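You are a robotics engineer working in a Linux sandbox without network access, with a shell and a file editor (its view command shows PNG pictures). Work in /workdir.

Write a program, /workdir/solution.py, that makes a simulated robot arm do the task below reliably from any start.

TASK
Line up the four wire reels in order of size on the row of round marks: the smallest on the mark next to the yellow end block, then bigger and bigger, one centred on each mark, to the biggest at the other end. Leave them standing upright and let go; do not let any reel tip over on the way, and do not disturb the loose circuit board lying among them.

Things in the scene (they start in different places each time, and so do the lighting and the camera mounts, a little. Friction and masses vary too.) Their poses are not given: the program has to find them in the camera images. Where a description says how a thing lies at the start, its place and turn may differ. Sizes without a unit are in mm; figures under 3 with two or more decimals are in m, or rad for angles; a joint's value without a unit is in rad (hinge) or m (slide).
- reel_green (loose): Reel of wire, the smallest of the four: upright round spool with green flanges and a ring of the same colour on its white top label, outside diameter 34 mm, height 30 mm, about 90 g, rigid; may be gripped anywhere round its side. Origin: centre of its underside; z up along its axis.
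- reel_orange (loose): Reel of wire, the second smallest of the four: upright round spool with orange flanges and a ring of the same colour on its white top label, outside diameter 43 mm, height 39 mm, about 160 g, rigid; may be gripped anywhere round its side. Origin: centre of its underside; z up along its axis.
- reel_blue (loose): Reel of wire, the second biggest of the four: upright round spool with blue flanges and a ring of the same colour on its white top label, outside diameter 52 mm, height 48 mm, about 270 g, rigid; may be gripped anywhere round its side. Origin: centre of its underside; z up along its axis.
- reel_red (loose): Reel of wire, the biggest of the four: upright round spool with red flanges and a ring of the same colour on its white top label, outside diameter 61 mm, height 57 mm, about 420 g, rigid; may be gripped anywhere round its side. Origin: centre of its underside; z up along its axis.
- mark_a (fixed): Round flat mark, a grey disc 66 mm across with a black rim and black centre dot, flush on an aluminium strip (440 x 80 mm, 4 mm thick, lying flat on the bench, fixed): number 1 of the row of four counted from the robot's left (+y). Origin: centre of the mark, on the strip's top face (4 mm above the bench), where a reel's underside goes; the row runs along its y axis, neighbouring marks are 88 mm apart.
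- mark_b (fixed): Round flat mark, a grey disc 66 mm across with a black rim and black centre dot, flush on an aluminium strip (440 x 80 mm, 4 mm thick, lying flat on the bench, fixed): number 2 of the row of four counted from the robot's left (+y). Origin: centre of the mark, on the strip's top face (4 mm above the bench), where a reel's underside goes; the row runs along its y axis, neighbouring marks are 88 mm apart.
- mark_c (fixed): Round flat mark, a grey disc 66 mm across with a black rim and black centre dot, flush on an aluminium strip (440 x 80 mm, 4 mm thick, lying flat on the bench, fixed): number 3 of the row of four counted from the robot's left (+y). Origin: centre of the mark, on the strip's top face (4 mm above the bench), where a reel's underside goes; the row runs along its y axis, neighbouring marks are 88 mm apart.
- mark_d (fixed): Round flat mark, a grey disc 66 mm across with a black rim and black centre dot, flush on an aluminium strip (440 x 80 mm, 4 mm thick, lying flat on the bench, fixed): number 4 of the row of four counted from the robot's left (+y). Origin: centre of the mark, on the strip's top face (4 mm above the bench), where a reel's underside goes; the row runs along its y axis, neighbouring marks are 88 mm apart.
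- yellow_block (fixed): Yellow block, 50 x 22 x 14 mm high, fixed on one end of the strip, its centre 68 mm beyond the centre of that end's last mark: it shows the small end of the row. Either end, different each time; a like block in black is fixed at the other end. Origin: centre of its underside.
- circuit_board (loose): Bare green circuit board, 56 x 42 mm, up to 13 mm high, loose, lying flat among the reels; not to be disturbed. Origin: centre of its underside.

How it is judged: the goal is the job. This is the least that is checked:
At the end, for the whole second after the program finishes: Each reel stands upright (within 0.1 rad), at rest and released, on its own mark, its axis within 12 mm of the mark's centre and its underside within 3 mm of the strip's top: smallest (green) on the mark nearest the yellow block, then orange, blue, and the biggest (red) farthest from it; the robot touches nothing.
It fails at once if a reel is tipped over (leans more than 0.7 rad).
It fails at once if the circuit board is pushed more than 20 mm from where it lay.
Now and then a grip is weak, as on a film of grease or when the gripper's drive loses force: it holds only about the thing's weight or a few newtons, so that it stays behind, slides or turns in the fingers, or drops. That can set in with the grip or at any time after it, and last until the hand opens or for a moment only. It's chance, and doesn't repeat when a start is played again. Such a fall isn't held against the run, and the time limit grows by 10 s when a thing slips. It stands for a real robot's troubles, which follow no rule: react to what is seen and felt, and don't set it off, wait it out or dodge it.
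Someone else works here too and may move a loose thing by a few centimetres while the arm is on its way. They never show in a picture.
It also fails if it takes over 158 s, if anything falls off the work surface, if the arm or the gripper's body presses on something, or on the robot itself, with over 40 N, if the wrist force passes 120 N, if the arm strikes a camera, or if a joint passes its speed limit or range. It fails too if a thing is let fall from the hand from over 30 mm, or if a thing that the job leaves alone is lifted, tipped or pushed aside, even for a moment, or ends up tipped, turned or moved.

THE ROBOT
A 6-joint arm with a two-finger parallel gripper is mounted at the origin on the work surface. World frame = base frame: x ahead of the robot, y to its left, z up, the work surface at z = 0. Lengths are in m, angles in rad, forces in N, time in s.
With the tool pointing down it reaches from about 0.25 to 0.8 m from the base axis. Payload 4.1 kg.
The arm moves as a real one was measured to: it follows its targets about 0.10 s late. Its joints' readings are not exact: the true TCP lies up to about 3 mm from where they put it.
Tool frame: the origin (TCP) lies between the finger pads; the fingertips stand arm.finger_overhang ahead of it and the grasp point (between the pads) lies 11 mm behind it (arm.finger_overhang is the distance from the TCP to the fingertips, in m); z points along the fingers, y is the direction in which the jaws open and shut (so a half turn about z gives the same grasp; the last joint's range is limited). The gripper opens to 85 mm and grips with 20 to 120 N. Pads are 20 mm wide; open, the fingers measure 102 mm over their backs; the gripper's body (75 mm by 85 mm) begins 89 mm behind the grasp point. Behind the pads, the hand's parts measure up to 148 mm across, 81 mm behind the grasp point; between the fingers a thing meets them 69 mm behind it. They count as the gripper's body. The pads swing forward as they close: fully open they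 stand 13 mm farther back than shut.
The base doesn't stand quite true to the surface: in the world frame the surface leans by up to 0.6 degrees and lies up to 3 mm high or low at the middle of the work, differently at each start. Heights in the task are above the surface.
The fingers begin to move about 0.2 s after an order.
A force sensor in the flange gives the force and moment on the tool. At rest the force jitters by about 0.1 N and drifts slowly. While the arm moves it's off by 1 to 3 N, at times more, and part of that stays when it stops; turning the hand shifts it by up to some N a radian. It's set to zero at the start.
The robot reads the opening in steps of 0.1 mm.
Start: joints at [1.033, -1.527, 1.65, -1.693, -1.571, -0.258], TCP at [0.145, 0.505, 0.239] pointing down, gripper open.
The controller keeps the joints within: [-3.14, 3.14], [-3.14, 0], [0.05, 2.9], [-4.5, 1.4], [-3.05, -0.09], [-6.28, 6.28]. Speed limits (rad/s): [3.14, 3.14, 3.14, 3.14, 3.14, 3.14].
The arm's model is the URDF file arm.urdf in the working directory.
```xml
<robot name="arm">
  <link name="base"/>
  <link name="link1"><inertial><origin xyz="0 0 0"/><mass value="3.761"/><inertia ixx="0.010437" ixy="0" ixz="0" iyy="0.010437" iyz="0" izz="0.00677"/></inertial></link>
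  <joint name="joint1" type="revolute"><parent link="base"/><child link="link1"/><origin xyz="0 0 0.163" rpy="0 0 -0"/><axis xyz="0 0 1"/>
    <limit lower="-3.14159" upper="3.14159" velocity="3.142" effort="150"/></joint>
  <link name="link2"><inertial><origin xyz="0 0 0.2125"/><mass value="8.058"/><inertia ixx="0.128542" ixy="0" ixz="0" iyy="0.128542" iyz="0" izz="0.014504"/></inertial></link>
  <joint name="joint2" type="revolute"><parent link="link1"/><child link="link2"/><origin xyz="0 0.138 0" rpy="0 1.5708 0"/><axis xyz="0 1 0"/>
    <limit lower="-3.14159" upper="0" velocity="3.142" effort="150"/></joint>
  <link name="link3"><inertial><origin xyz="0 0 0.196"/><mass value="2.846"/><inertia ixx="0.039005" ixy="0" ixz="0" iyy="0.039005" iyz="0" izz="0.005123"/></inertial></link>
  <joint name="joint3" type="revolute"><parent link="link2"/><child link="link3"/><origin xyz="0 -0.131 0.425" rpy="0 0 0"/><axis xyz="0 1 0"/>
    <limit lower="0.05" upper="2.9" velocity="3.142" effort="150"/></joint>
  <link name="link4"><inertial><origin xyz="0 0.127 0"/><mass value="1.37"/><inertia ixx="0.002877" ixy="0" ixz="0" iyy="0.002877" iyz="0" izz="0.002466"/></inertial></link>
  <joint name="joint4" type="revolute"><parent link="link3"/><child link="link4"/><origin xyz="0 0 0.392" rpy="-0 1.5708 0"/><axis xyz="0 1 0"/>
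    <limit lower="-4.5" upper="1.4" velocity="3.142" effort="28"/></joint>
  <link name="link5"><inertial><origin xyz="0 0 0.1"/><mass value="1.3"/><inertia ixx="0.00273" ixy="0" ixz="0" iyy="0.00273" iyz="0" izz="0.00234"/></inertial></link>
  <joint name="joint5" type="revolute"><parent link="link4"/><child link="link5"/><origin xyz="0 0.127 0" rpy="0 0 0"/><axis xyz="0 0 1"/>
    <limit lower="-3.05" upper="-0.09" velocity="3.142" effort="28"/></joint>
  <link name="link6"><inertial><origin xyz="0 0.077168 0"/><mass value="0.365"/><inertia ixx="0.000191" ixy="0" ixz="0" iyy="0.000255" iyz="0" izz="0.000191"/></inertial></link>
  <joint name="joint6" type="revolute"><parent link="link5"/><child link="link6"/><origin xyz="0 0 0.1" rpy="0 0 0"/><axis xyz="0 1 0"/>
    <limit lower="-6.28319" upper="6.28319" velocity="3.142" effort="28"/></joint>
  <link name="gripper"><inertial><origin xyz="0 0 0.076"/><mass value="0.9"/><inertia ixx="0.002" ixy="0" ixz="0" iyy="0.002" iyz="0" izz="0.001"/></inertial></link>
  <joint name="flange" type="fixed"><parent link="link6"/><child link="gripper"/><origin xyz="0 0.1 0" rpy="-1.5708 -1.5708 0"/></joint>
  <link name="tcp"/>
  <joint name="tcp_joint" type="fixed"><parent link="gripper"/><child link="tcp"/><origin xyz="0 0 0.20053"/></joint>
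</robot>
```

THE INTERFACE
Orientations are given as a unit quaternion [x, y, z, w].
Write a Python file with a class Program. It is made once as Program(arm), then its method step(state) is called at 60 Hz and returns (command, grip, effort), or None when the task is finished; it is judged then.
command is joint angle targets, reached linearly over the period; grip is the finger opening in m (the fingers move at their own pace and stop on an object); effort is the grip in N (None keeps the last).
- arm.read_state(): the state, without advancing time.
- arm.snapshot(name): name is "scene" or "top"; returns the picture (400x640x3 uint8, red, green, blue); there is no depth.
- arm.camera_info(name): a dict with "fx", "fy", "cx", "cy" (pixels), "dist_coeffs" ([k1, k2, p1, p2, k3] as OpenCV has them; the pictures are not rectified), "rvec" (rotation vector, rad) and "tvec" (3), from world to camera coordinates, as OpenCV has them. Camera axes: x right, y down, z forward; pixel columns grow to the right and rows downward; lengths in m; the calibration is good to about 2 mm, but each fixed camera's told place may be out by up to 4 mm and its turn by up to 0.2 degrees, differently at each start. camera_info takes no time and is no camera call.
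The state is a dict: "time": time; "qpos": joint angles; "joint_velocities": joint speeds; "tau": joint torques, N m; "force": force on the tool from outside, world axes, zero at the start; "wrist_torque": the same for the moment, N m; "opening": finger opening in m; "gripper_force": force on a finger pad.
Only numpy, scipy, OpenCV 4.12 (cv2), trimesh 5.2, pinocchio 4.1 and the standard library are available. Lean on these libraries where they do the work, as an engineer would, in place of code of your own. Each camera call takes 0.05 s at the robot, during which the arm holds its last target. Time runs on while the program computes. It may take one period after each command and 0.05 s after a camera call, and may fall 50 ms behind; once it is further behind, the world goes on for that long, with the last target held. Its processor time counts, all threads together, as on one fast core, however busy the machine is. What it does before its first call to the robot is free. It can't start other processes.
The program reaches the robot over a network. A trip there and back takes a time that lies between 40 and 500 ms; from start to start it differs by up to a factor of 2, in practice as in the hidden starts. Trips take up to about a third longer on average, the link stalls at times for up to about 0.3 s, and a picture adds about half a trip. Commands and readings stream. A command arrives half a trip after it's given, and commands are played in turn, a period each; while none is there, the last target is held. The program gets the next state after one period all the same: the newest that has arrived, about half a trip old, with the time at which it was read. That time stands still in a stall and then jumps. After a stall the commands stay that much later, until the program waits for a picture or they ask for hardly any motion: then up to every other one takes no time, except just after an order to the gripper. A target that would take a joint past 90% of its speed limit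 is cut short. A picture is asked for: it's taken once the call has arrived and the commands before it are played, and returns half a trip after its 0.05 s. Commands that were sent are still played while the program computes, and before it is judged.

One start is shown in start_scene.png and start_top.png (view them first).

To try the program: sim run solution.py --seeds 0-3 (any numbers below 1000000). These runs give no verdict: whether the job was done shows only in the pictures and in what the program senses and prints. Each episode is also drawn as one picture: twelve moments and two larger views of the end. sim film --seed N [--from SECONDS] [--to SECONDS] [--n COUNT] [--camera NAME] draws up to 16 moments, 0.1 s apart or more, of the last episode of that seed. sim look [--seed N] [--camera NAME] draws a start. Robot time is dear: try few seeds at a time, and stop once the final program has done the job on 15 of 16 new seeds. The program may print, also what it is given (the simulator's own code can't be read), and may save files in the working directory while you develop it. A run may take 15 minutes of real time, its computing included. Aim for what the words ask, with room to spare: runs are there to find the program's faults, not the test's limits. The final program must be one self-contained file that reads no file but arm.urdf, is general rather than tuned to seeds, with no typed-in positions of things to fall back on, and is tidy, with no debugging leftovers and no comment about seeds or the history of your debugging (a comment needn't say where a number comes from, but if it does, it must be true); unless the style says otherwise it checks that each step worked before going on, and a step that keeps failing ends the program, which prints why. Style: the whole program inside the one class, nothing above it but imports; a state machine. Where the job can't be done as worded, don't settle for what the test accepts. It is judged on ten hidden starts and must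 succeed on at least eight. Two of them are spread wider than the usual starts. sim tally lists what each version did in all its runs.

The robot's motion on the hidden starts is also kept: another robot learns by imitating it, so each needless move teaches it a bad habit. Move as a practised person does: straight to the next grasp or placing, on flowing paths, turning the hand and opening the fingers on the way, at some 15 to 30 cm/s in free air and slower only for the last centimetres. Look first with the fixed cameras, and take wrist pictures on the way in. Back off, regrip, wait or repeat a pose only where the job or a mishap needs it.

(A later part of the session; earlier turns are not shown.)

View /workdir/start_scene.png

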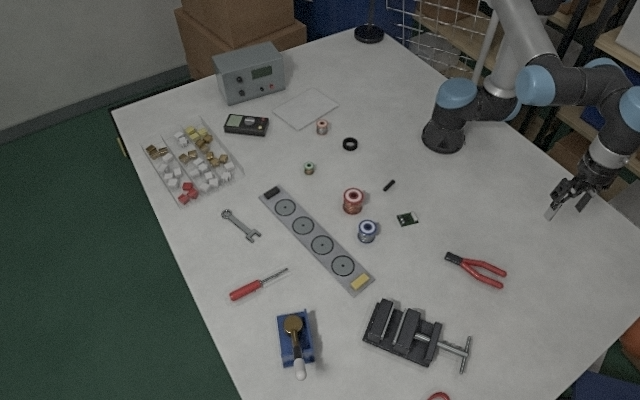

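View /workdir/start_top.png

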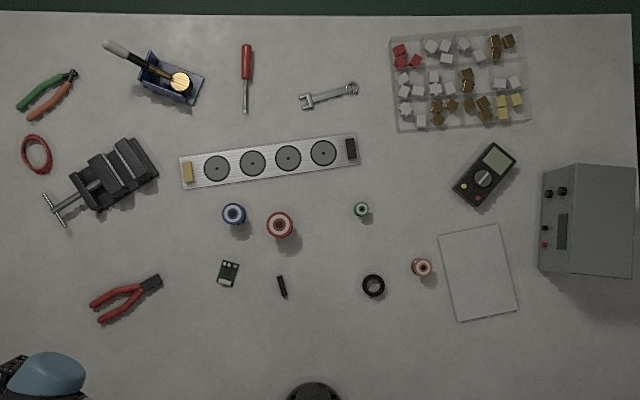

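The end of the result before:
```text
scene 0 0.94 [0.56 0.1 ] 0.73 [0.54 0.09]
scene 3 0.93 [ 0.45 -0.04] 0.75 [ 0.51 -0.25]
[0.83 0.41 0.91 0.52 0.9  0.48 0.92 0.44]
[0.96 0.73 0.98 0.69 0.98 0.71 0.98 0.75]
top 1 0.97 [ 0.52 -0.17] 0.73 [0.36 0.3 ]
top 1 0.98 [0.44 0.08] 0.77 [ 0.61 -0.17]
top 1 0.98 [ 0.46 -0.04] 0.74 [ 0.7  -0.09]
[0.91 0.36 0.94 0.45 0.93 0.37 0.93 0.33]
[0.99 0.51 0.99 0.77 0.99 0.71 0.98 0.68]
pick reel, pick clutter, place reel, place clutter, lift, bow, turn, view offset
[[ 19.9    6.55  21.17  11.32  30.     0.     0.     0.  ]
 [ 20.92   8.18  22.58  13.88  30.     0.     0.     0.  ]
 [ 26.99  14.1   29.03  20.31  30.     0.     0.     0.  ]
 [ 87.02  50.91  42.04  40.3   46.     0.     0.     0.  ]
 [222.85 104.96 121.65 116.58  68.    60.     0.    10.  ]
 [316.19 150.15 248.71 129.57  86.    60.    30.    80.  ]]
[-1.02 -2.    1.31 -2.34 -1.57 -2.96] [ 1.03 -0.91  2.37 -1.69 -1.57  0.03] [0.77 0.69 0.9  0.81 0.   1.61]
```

```bash
cd /workdir; awk 'length>120' solution.py; sed -n '1,97p;288,500p' solution.py
```

```text
import itertools
from collections import deque

import cv2
import numpy as np
import pinocchio as pin
from scipy.interpolate import BSpline
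from scipy.ndimage import map_coordinates, uniform_filter1d
from scipy.optimize import least_squares


class Program:
    """Lines up four wire reels by size on a row of marks.

    State machine (each state is a method that runs once a period and returns the next state):

        survey -> choose -> approach -> look -> descend -> close -> carry -> release -> choose ...
        choose -> withdraw -> inspect -> finished       once every reel has been set down

    A failed grip, a lost reel (lift, recover), a hidden reel (step_aside) or a reel found off its
    mark leads back to choose.
    A hand pose is (x, y, z, yaw): the TCP pointing down, yaw being the direction the jaws open in.
    """

    # The things. Reels are listed smallest first.
    NAMES = ("green", "orange", "blue", "red")
    RADIUS = np.array([0.017, 0.0215, 0.026, 0.0305])
    HEIGHT = np.array([0.030, 0.039, 0.048, 0.057])
    HUE = ((80, 175), (-8, 32), (-165, -100), (-25, 18))    # degrees
    FLANGE_SHADE = (0.45, 0.6, 0.3, 0.4)                    # brightness, the label being 1
    MARK_RADIUS = 0.033
    MARK_PITCH = 0.088
    BLOCK_OFFSET = 0.068
    STRIP_TOP = 0.004
    STRIP_HALF = (0.220, 0.040)
    BOARD_RADIUS = 0.033
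    CLUTTER_HEIGHT = 0.035                                  # assumed for anything but a reel

    # Vision.
    CELL = 0.002                                            # cell of a rectified picture
    AREA = np.array([[0.2, -0.5], [0.8, 0.5]])              # the part of the bench within reach
    BLUR = {"top": 0.0020, "scene": 0.0029}                 # of a smoothed picture, on the bench
    MIN_MATCH = ((0.004, 0.008, 0.05, 0.07),                # by distance from the last known place
                 (0.66, 0.73, 0.74, 0.80))
    ON_MARK = 0.007                                         # a reel farther off is placed again

    # Gripper.
    MAX_OPENING = 0.085
    PAD_SWING = 0.013
    EFFORT = 20.0                                           # light, so pads slide if a reel lands early
    TIP_HEIGHT = np.array([0.009, 0.011, 0.014, 0.020])     # fingertips above a held reel's base
    PICK_GAP = 0.028                                        # opening beyond the reel's diameter
    RELEASE_GAP = 0.016

    # Motion.
    DT = 1 / 60
    SPEED = 0.28
    ACCELERATION = 1.0
    YAW_ARM = 0.18                                          # metres of path a radian counts for
    CORNER = 0.015
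    LOOK_HEIGHT = 0.078                                     # fingertips above the bench
    CREEP_SPEED = 0.005
    CREEP_FROM, CREEP_TO = 0.0015, -0.004                   # about the expected touchdown
    TOUCH_FORCE = 4.0
    BUMP_FORCE = 12.0
    MAX_TRIES = 5

    def __init__(self, arm):
        self.arm = arm
        self.model = pin.buildModelFromUrdf("arm.urdf")
        self.data = self.model.createData()
        self.tcp = self.model.getFrameId("tcp")
        self.templates = {(camera, k): self.reel_templates(camera, k)
                          for camera in self.BLUR for k in range(4)}
        self.cameras = {name: self.load_camera(name) for name in self.BLUR}

        self.plane = np.zeros(3)        # bench height at the middle of AREA, and its slopes
        self.marks = None               # mark centres, from the small end
        self.reels = None               # reel axes, as last seen or left
        self.board = None
        self.clutter = None             # map of the distance to anything else on the bench
        self.bias = np.zeros(2)         # where the cameras see the hand, less where it was sent
        self.unchecked = {}             # reels set down and not seen since, with the yaw used
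        self.tries = [0] * 4
        self.missed_looks = 0
        self.k = None                   # the reel being moved
        self.job = None

        self.now = None
        self.q = None
        self.pose = None
        self.velocity = np.zeros(4)     # per period
        self.grip = self.MAX_OPENING
        self.path = deque()
        self.forces = deque(maxlen=24)
        self.waited = 0.0               # time in this state since its path ran out
        self.state = self.survey

    def bench_z(self, xy):
        return self.plane[0] + (np.asarray(xy) - self.AREA.mean(0)) @ self.plane[1:]

    def row_axes(self):
        """Unit vectors along and across the row of marks."""
        along = self.marks[3] - self.marks[0]
        along /= np.linalg.norm(along)
        return np.array([along, [-along[1], along[0]]])

    def support(self, xy):
        """Height above the bench of what a reel at xy stands on."""
        if self.marks is None:
            return 0.0
        local = np.abs(self.row_axes() @ (xy - self.marks.mean(0)))
        return self.STRIP_TOP if np.all(local < self.STRIP_HALF) else 0.0

    def miss(self, k):
        return np.linalg.norm(self.reels[k] - self.marks[k])

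    def pick_opening(self, k):
        return min(2 * self.RADIUS[k] + self.PICK_GAP, self.MAX_OPENING)

    def hand_z(self, xy, tip_height, opening):
        """TCP height that puts the fingertips tip_height above the bench."""
        swing = self.PAD_SWING * (opening / self.MAX_OPENING) ** 2
        return self.bench_z(xy) + tip_height + self.arm.finger_overhang - swing

    def tip_height(self):
        return self.pose[2] - self.hand_z(self.pose[:2], 0.0, self.grip)

    def grasp_pose(self, k, xy, yaw):
        z = self.hand_z(xy, self.support(xy) + self.TIP_HEIGHT[k], 2 * self.RADIUS[k])
        return np.array([*(xy - self.bias), z, yaw])

    def measured_pose(self):
        pin.framesForwardKinematics(self.model, self.data, np.asarray(self.now["qpos"]))
        frame = self.data.oMf[self.tcp]
        return np.array([*frame.translation, np.arctan2(frame.rotation[1, 1], frame.rotation[0, 1])])

    def solve_joints(self, pose):
        c, s = np.cos(pose[3]), np.sin(pose[3])
        goal = pin.SE3(np.array([[-s, c, 0], [c, s, 0], [0, 0, -1.0]]), pose[:3].copy())
        q = self.q
        for _ in range(3):
            pin.framesForwardKinematics(self.model, self.data, q)
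            error = pin.log6(self.data.oMf[self.tcp].actInv(goal)).vector
            q = q + np.linalg.solve(pin.computeFrameJacobian(self.model, self.data, q, self.tcp), error)
        return q

    def grip_is_firm(self):
        return self.now["gripper_force"] > 0.65 * self.EFFORT

    def hand_is_empty(self):
        return self.now["opening"] < 2 * self.RADIUS[self.k] - 0.006

    def force_rise(self):
        """Upward force on the tool over its recent level, which takes out the sensor's drift."""
        forces = list(self.forces)
        return min(forces[-2:]) - np.median(forces[:12])

    # ------------------------------------------------------------------ planning

    def clearances(self, k, reels, xy, yaw, opening):
        """Room round the fingers and reel k at the given poses: to each other reel, and to clutter."""
        jaw = np.stack([np.cos(yaw), np.sin(yaw)], axis=-1)
        side = jaw * (opening / 2 + 0.005)
        discs = np.stack([xy + side, xy - side, xy + 0 * side])
        others = np.delete(np.arange(4), k)
        radii = np.array([0.020, 0.020, self.RADIUS[k]])[:, None]
        to_reels = np.linalg.norm(discs[:, :, None] - reels[others], axis=-1) - self.RADIUS[others]
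        cells = (discs - self.AREA[0]) / self.CELL
        to_clutter = map_coordinates(self.clutter, [cells[..., 1], cells[..., 0]], order=1, mode="nearest")
        if self.board is not None:
            to_board = np.linalg.norm(discs - self.board, axis=-1) - self.BOARD_RADIUS
            to_clutter = np.minimum(to_clutter, to_board)
        return (to_reels - radii[..., None]).min(0), (to_clutter - radii).min(0), others

    def crowding(self, k, reels, xy, yaws, opening):
        to_reels, to_clutter, _ = self.clearances(k, reels, xy, yaws, opening)
        return (np.maximum(0.022 - to_reels, 0) ** 2).sum(1) * 2000 + np.maximum(0.015 - to_clutter, 0) ** 2 * 1000

    def plan_job(self, k, reels):
        """How to move reel k to its mark: yaws with room for the fingers, and a low, clear path."""
        start, goal, width = reels[k], self.marks[k], 2 * self.RADIUS[k]
        yaws = np.radians(np.arange(-126, 115, 5.0))
        sight = self.cameras["scene"]["centre"][:2] - start
        pick = (self.crowding(k, reels, start, yaws, self.pick_opening(k))
                + 0.04 * np.abs(yaws - self.pose[3])
                + 0.06 * np.cos(yaws - np.arctan2(sight[1], sight[0])) ** 4)
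        place = self.crowding(k, reels, goal, yaws, width + self.RELEASE_GAP)
        costs = pick[:, None] + place + 0.05 * np.abs(yaws[:, None] - yaws)
        i, j = np.unravel_index(costs.argmin(), costs.shape)

        # At this lift a reel that slips ends up just clear of the fingers instead of being dragged.
        low = self.HEIGHT[k] - self.TIP_HEIGHT[k] + 0.009
        options = []
        for bow in (0.0, 0.03, -0.03, 0.06, -0.06):
            line = self.traverse(np.array([*start, 0, yaws[i]]), np.array([*goal, 0, yaws[j]]), bow, 24)
            to_reels, to_clutter, others = self.clearances(k, reels, line[:, :2], line[:, 3], width)
            crossed = list(self.HEIGHT[others][to_reels.min(0) < 0.012] + self.STRIP_TOP)
            if to_clutter[2:-2].min() < 0.004:
                crossed.append(self.CLUTTER_HEIGHT - 0.010)
            # A loose reel beside the path is cleared too, in case someone moves it nearer.
            beside = (to_reels.min(0) < 0.035) & np.any(np.abs(reels - self.marks) > self.ON_MARK, axis=1)[others]
            lift = max([low, *(self.HEIGHT[others][beside] + 0.008), *np.add(crossed, 0.025)])
            length = np.linalg.norm(np.diff(line[:, :2], axis=0), axis=1).sum()
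            options.append((length + 0.5 * abs(bow) + 3 * (lift - low) + 0.06 * len(crossed), bow, lift))
        cost, bow, lift = min(options)
        gaps = np.linalg.norm(reels[others] - goal, axis=1) - self.RADIUS[others] - self.RADIUS[k]
        blocked = gaps.min() < 0.006
        return {"pick_yaw": yaws[i], "place_yaw": yaws[j], "bow": bow, "lift": lift,
                "blocked": blocked, "cost": costs[i, j] + cost + 100 * blocked}

    def best_next(self, todo):
        """The first reel, and its job, of the order with the shortest and clearest moves."""
        jobs = {}

        def total(order):
            reels, hand, cost = self.reels.copy(), self.pose[:2], 0.0
            for n, k in enumerate(order):
                key = (k, frozenset(order[:n]))
                if key not in jobs:
                    jobs[key] = self.plan_job(k, reels)
                cost += np.linalg.norm(reels[k] - hand) + jobs[key]["cost"]
                hand = reels[k] = self.marks[k]
            return cost

        k = min(itertools.permutations(todo), key=total)[0]
        return k, jobs[k, frozenset()]

    def hides(self, k, places, tip_height, yaw, opening):
        """For each place of the hand: would it hide reel k's label from the scene camera?"""
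        sight = self.cameras["scene"]["centre"] - [*self.reels[k], self.HEIGHT[k]]
        heights = np.arange(0.0, 0.3, 0.01)
        ray = self.reels[k] + np.outer(heights + tip_height - self.HEIGHT[k], sight[:2] / sight[2])
        offset = ray - places[:, None]
        along = np.abs(offset @ [np.cos(yaw), np.sin(yaw)])
        across = np.abs(offset @ [-np.sin(yaw), np.cos(yaw)])
        inner = np.where(heights < 0.06, opening / 2, 0.0)
        outer = np.interp(heights, [0, 0.03, 0.07, 0.11, 0.13], [opening / 2 + 0.01] * 2 + [0.074, 0.074, 0.05])
        depth = np.interp(heights, [0, 0.03, 0.05, 0.09, 0.10], [0.011, 0.011, 0.02, 0.02, 0.045])
        gap = np.hypot(np.maximum(np.maximum(along - outer, inner - along), 0), np.maximum(across - depth, 0))
        return gap.min(1) < self.RADIUS[k] + 0.003

    @staticmethod
    def places_round(xy, distances):
        angles = np.radians(np.arange(0, 360, 15))
        return np.vstack([xy + d * np.c_[np.cos(angles), np.sin(angles)] for d in distances])

    def viewpoint(self):
        """The pose on the way in that is nearest to being over the reel while leaving it in view."""
        k, yaw = self.k, self.job["pick_yaw"]
        places = self.places_round(self.reels[k], np.arange(0, 0.1, 0.01))
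        cost = (np.linalg.norm(places - self.pose[:2], axis=1)
                + 1.5 * np.linalg.norm(places - self.reels[k], axis=1)
                + self.hides(k, places, self.LOOK_HEIGHT, yaw, self.pick_opening(k)))
        xy = places[cost.argmin()]
        return np.array([*(xy - self.bias), self.hand_z(xy, self.LOOK_HEIGHT, self.pick_opening(k)), yaw])

    def final_viewpoint(self):
        """The nearest pose that leaves the whole row in view."""
        height = 0.12
        places = self.places_round(self.pose[:2], np.arange(0.02, 0.2, 0.02))
        places = places[np.linalg.norm(places, axis=1) < np.linalg.norm(self.pose[:2])]
        cost = np.linalg.norm(places - self.pose[:2], axis=1)
        cost += sum(self.hides(k, places, height, self.pose[3], self.MAX_OPENING) for k in range(4))
        xy = places[cost.argmin()]
        return np.array([*xy, self.hand_z(xy, height, self.grip), self.pose[3]])

    # ------------------------------------------------------------------ motion

    def move_empty(self, goal):
        """Rise clear of the reels and travel to goal."""
        level = self.hand_z(self.pose[:2], self.LOOK_HEIGHT + 0.010, self.grip)
        self.follow(self.route(self.pose, goal, max(level, goal[2]), level - 0.022, goal[2], settle=False))

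    def start_carry(self):
        k, job = self.k, self.job
        goal = self.grasp_pose(k, self.marks[k], job["place_yaw"])
        level = max(self.hand_z(xy, job["lift"] + self.TIP_HEIGHT[k], 2 * self.RADIUS[k])
                    for xy in (self.reels[k], self.marks[k]))
        goal[2] += self.CREEP_TO
        points = self.route(self.pose, goal, level, level - self.CORNER, level - self.CORNER, job["bow"])
        self.follow(points, landing=self.CREEP_SPEED, stretch=self.CREEP_FROM - self.CREEP_TO)

    @staticmethod
    def traverse(start, goal, bow, count):
        """Poses from start to goal, bowed sideways by bow at the middle."""
        t = np.linspace(0, 1, count)[:, None]
        line = start + t * (goal - start)
        line[:, 3:] = start[3] + (3 * t ** 2 - 2 * t ** 3) * (goal[3] - start[3])
        dx, dy = (goal - start)[:2]
        line[:, :2] += 4 * t * (1 - t) * bow * np.array([-dy, dx]) / max(np.hypot(dx, dy), 0.1)
        return line

    def route(self, start, goal, level, leave, arrive, bow=0.0, settle=True):
        """Poses going straight up to z = leave, across at z = level, and straight down from z = arrive.

        The corners are rounded. Without settle, the path slopes to the goal instead of ending downward.
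        """
        def at(pose, z):
            return np.array([pose[0], pose[1], z, pose[3]])

        first = at(start, max(level, start[2]))
        last = at(goal, level if settle else goal[2])
        count = max(2, round(np.linalg.norm((goal - start)[:2]) / 0.06) + 1)
        control = np.array([at(start, max(leave, start[2])), *self.traverse(first, last, bow, count),
                            at(goal, max(arrive, goal[2]))])
        knots = np.r_[0, 0, np.linspace(0, 1, len(control) - 1), 1, 1]
        return np.vstack([start, BSpline(knots, control, 2)(np.linspace(0, 1, 200)), goal])

    def follow(self, points, landing=None, stretch=0.008):
```

```bash
cd /workdir; sim run solution.py --seeds 300-307 | sed 's/(forces smoothed.*limit)//'
```

```text
seed 300: ran (31.4 s, 0.68 s of it while the program computed)
  peaks : {'wrist_N': 25.86, 'joint_speed': 0.25}; upsets: ['reel_green was moved 15 mm at 6.4 s']
  printed:
    the green reel is 15 mm from where it was expected
    done; seen off centre by green 1.3 mm, orange 0.7 mm, blue 1.6 mm, red 3.0 mm
seed 301: ran (31.46 s, 0.81 s of it while the program computed)
  peaks : {'wrist_N': 31.82, 'joint_speed': 0.32}; upsets: ['reel_green was moved 23 mm at 3.1 s']
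  printed:
    the green reel is 23 mm from where it was expected
    done; seen off centre by green 2.1 mm, orange 1.6 mm, blue 0.7 mm, red 0.6 mm
seed 302: ran (36.86 s, 0.64 s of it while the program computed)
  peaks : {'wrist_N': 30.08, 'joint_speed': 0.26}; upsets: ['reel_green was moved 35 mm at 10.5 s']
  printed:
    the green reel is 34 mm from where it was expected
    the red reel slipped out of the fingers
    done; seen off centre by green 2.0 mm, orange 1.1 mm, blue 1.9 mm, red 0.2 mm
seed 303: ran (30.95 s, 0.73 s of it while the program computed)
  peaks : {'wrist_N': 22.81, 'joint_speed': 0.26}
  printed:
    done; seen off centre by green 0.7 mm, orange 1.0 mm, blue 0.3 mm, red 1.1 mm
seed 304: ran (30.32 s, 0.72 s of it while the program computed)
  peaks : {'wrist_N': 20.8, 'joint_speed': 0.29}
  printed:
    done; seen off centre by green 1.6 mm, orange 1.2 mm, blue 2.0 mm, red 0.7 mm
seed 305: ran (32.39 s, 0.7 s of it while the program computed)
  peaks : {'wrist_N': 24.09, 'joint_speed': 0.34}; upsets: ['reel_green was moved 32 mm at 3.0 s']
  printed:
    the green reel is 32 mm from where it was expected
    done; seen off centre by green 0.6 mm, orange 4.9 mm, blue 1.3 mm, red 2.5 mm
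seed 306: ran (30.38 s, 0.39 s of it while the program computed)
  peaks : {'wrist_N': 27.58, 'joint_speed': 0.25}; upsets: ['reel_green was moved 31 mm at 3.3 s']
  printed:
    the green reel is 30 mm from where it was expected
    done; seen off centre by green 2.5 mm, orange 0.5 mm, blue 2.2 mm, red 1.4 mm
seed 307: ran (30.54 s, 0.83 s of it while the program computed)
  peaks : {'wrist_N': 32.21, 'joint_speed': 0.24}
  printed:
    done; seen off centre by green 2.1 mm, orange 4.3 mm, blue 0.5 mm, red 1.7 mm
seed 300 drawn, picture: /workdir/pics/film_35_300.png
seed 301 drawn, picture: /workdir/pics/film_35_301.png
seed 302 drawn, picture: /workdir/pics/film_35_302.png
seed 303 drawn, picture: /workdir/pics/film_35_303.png
seed 304 drawn, picture: /workdir/pics/film_35_304.png
seed 305 drawn, picture: /workdir/pics/film_35_305.png
seed 306 drawn, picture: /workdir/pics/film_35_306.png
seed 307 drawn, picture: /workdir/pics/film_35_307.png
8 run
```

```bash
cd /workdir; sim run solution.py --seeds 308-315 | sed 's/(forces smoothed.*limit)//' | grep -v drawn; python3 - <<'E'
import cv2,glob,numpy as np
for j,rng in enumerate((range(300,308),range(308,316))):
    T=[]
    for s in rng:
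        im=cv2.imread(glob.glob(f'pics/film_*_{s}.png')[0])
        a=cv2.resize(im[60:225,70:260],(380,330),interpolation=cv2.INTER_CUBIC);b=im[675+120:675+450,600+140:600+520].copy()
        cv2.putText(b,str(s),(5,20),0,.7,(0,255,255),2);T.append(np.hstack([a,b]))
    cv2.imwrite(f'end{j}.png',np.vstack([np.hstack(T[i:i+2]) for i in range(0,8,2)]))
E
```

View /workdir/end0.png

View /workdir/end1.png

```text
seed 308: ran (29.87 s, 0.67 s of it while the program computed)
  peaks : {'wrist_N': 23.2, 'joint_speed': 0.27}; upsets: ['reel_green was moved 21 mm at 6.5 s']
  printed:
    the green reel is 21 mm from where it was expected
    done; seen off centre by green 1.6 mm, orange 0.3 mm, blue 1.3 mm, red 2.0 mm
seed 309: ran (28.7 s, 0.69 s of it while the program computed)
  peaks : {'wrist_N': 19.03, 'joint_speed': 0.27}
  printed:
    done; seen off centre by green 1.6 mm, orange 2.2 mm, blue 4.8 mm, red 2.1 mm
seed 310: ran (35.4 s, 0.72 s of it while the program computed)
  peaks : {'wrist_N': 27.82, 'joint_speed': 0.25}
  printed:
    the blue reel slipped out of the fingers
    done; seen off centre by green 1.6 mm, orange 1.0 mm, blue 1.6 mm, red 1.3 mm
seed 311: ran (30.48 s, 0.72 s of it while the program computed)
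  peaks : {'wrist_N': 24.04, 'joint_speed': 0.27}
  printed:
    done; seen off centre by green 1.0 mm, orange 0.9 mm, blue 0.1 mm, red 1.4 mm
seed 312: ran (29.87 s, 0.66 s of it while the program computed)
  peaks : {'wrist_N': 20.49, 'joint_speed': 0.24}; upsets: ['reel_green was moved 31 mm at 7.0 s']
  printed:
    the green reel is 32 mm from where it was expected
    done; seen off centre by green 1.1 mm, orange 0.9 mm, blue 2.4 mm, red 5.6 mm
seed 313: ran (31.61 s, 0.67 s of it while the program computed)
  peaks : {'wrist_N': 19.55, 'joint_speed': 0.33}; upsets: ['reel_green was moved 16 mm at 3.0 s']
  printed:
    the green reel is 16 mm from where it was expected
    done; seen off centre by green 2.4 mm, orange 1.8 mm, blue 1.0 mm, red 1.3 mm
seed 314: ran (34.82 s, 0.68 s of it while the program computed)
  peaks : {'wrist_N': 27.55, 'joint_speed': 0.46}; upsets: ['reel_green was moved 18 mm at 2.7 s']
  printed:
    the green reel is 18 mm from where it was expected
    the blue reel slipped out of the fingers
    done; seen off centre by green 2.4 mm, orange 2.9 mm, blue 0.4 mm, red 1.6 mm
seed 315: ran (27.62 s, 0.68 s of it while the program computed)
  peaks : {'wrist_N': 20.7, 'joint_speed': 0.25}
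  printed:
    done; seen off centre by green 2.6 mm, orange 0.4 mm, blue 2.3 mm, red 0.3 mm
8 run
```

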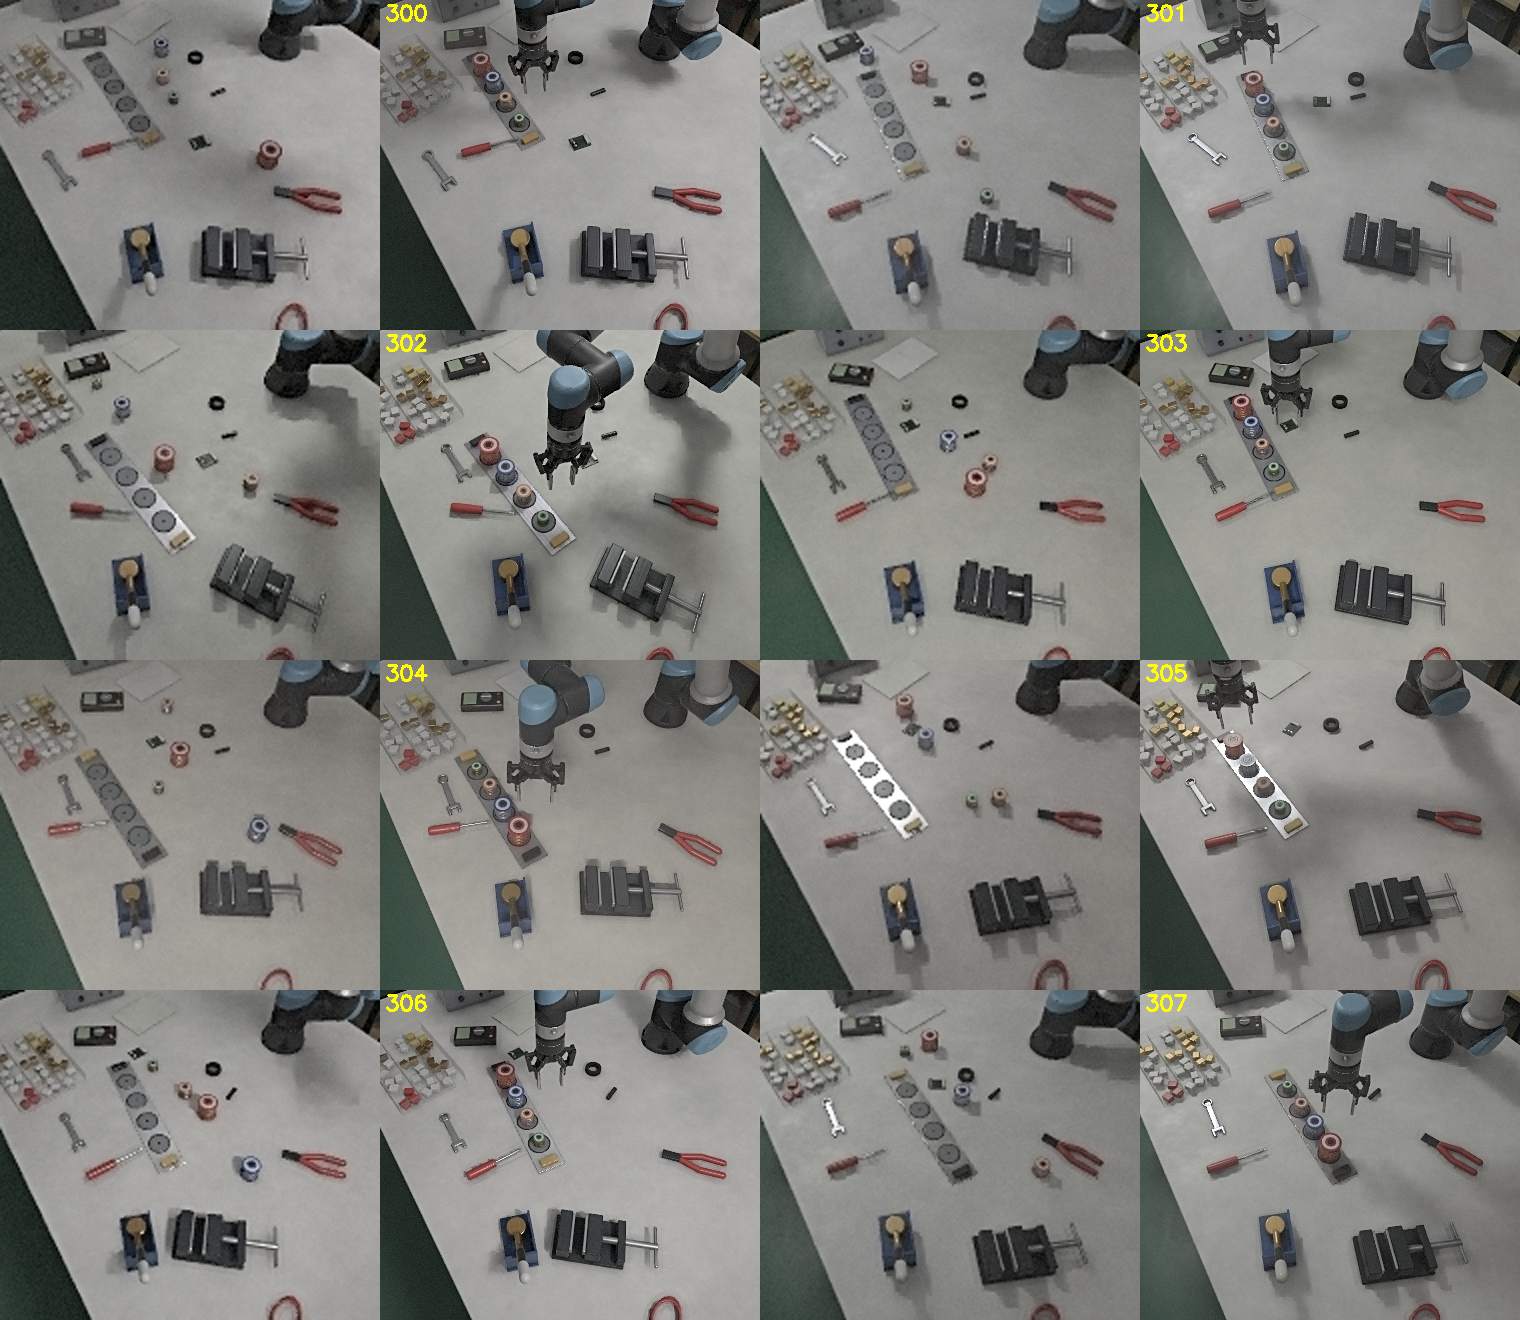

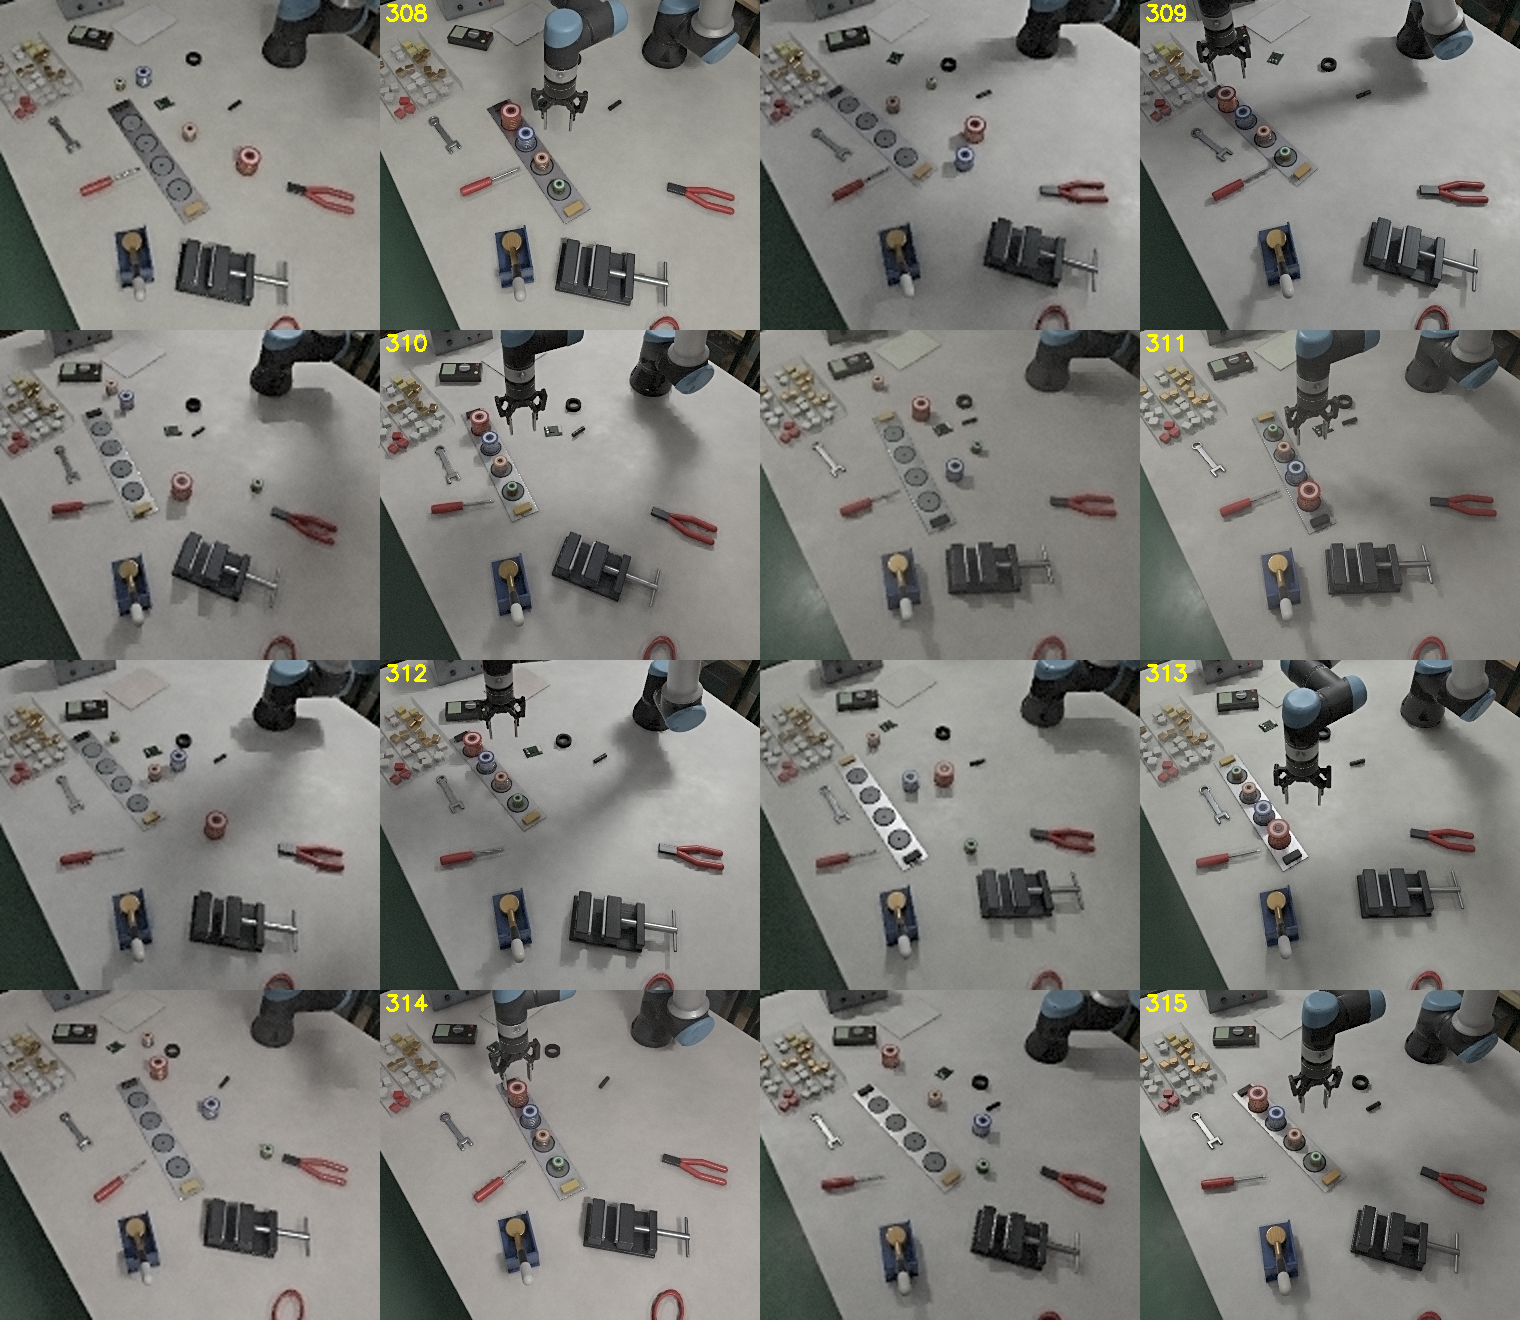

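```bash
cd /workdir; for p in 302:34 304:27.5 307:27.8 308:27.2 314:32 315:25; do s=${p%:*}; t=${p#*:}; f=$(sim film --seed $s --from 0 --to $t --n 2 --camera scene | grep -o '/workdir[^ ]*png'); cp $f b_$s.png; done; python3 -c "
import cv2,glob,numpy as np
I=[cv2.imread(f) for f in sorted(glob.glob('b_*.png'))];print(I[0].shape)
cv2.imwrite('m.png',np.vstack([np.hstack(I[i:i+2]) for i in (0,2,4)]))"; sim tally solution.py | tail -25
```

View /workdir/m.png

```text
(450, 1200, 3)
version 1, capture.py: 2 runs, on seeds 0-1; peak wrist force 0 N, highest fall 0 mm, largest shift of a thing to be left alone 0 mm
version 2, capture.py: 10 runs, on seeds 2-11; peak wrist force 0 N, highest fall 0 mm, largest shift of a thing to be left alone 0 mm
version 3, dev.py: 9 runs, on seeds 0-7,203; peak wrist force 45 N, highest fall 0 mm, largest shift of a thing to be left alone 0 mm
version 4, inj.py: 2 runs, on seeds 6,8; peak wrist force 74 N, highest fall 31 mm, largest shift of a thing to be left alone 0 mm
version 5, solution.py: 4 runs, on seeds 200-203; peak wrist force 43 N, highest fall 0 mm, largest shift of a thing to be left alone 0 mm
version 6, solution.py as it stands: 16 runs, on seeds 300-315; peak wrist force 32 N, highest fall 0 mm, largest shift of a thing to be left alone 0 mm
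```

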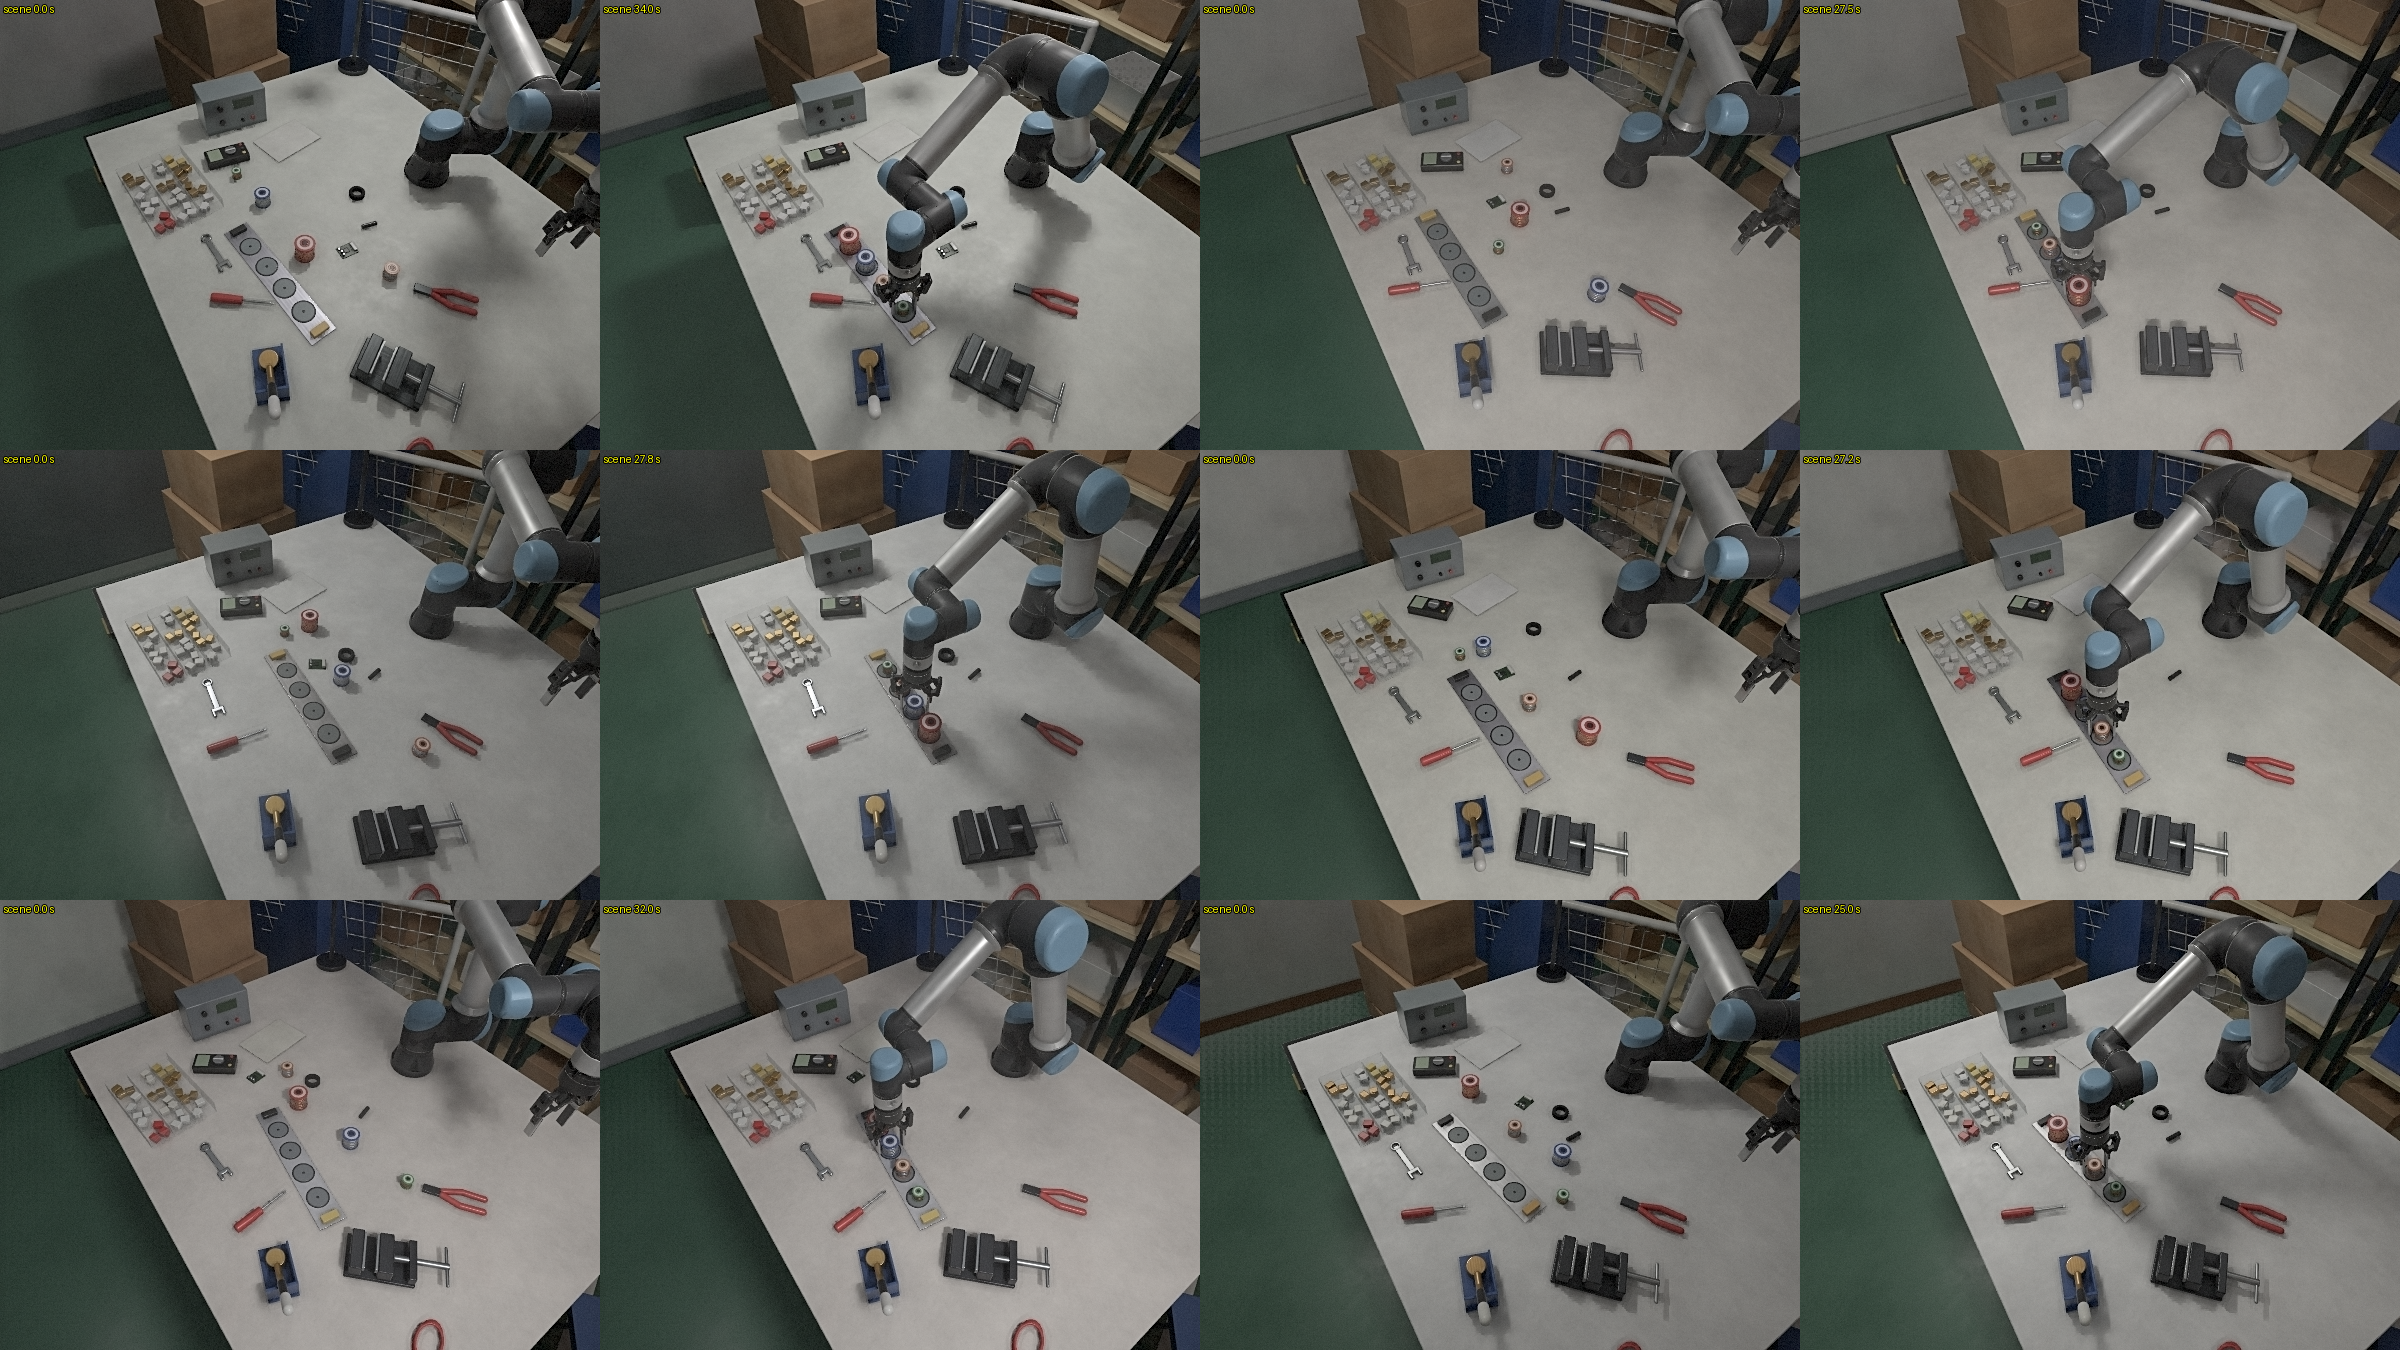

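```bash
cd /workdir; rm -rf v*.py off.py ed.py pl.py dev.py inj.py capture.py b_*.png m.png p.png p0.png end?.png data logs tops __pycache__; ls; sim tally solution.py | tail -1
```

```text
arm.urdf
pics
solution.py
start_scene.png
start_top.png
version 6, solution.py as it stands: 16 runs, on seeds 300-315; peak wrist force 32 N, highest fall 0 mm, largest shift of a thing to be left alone 0 mm
```

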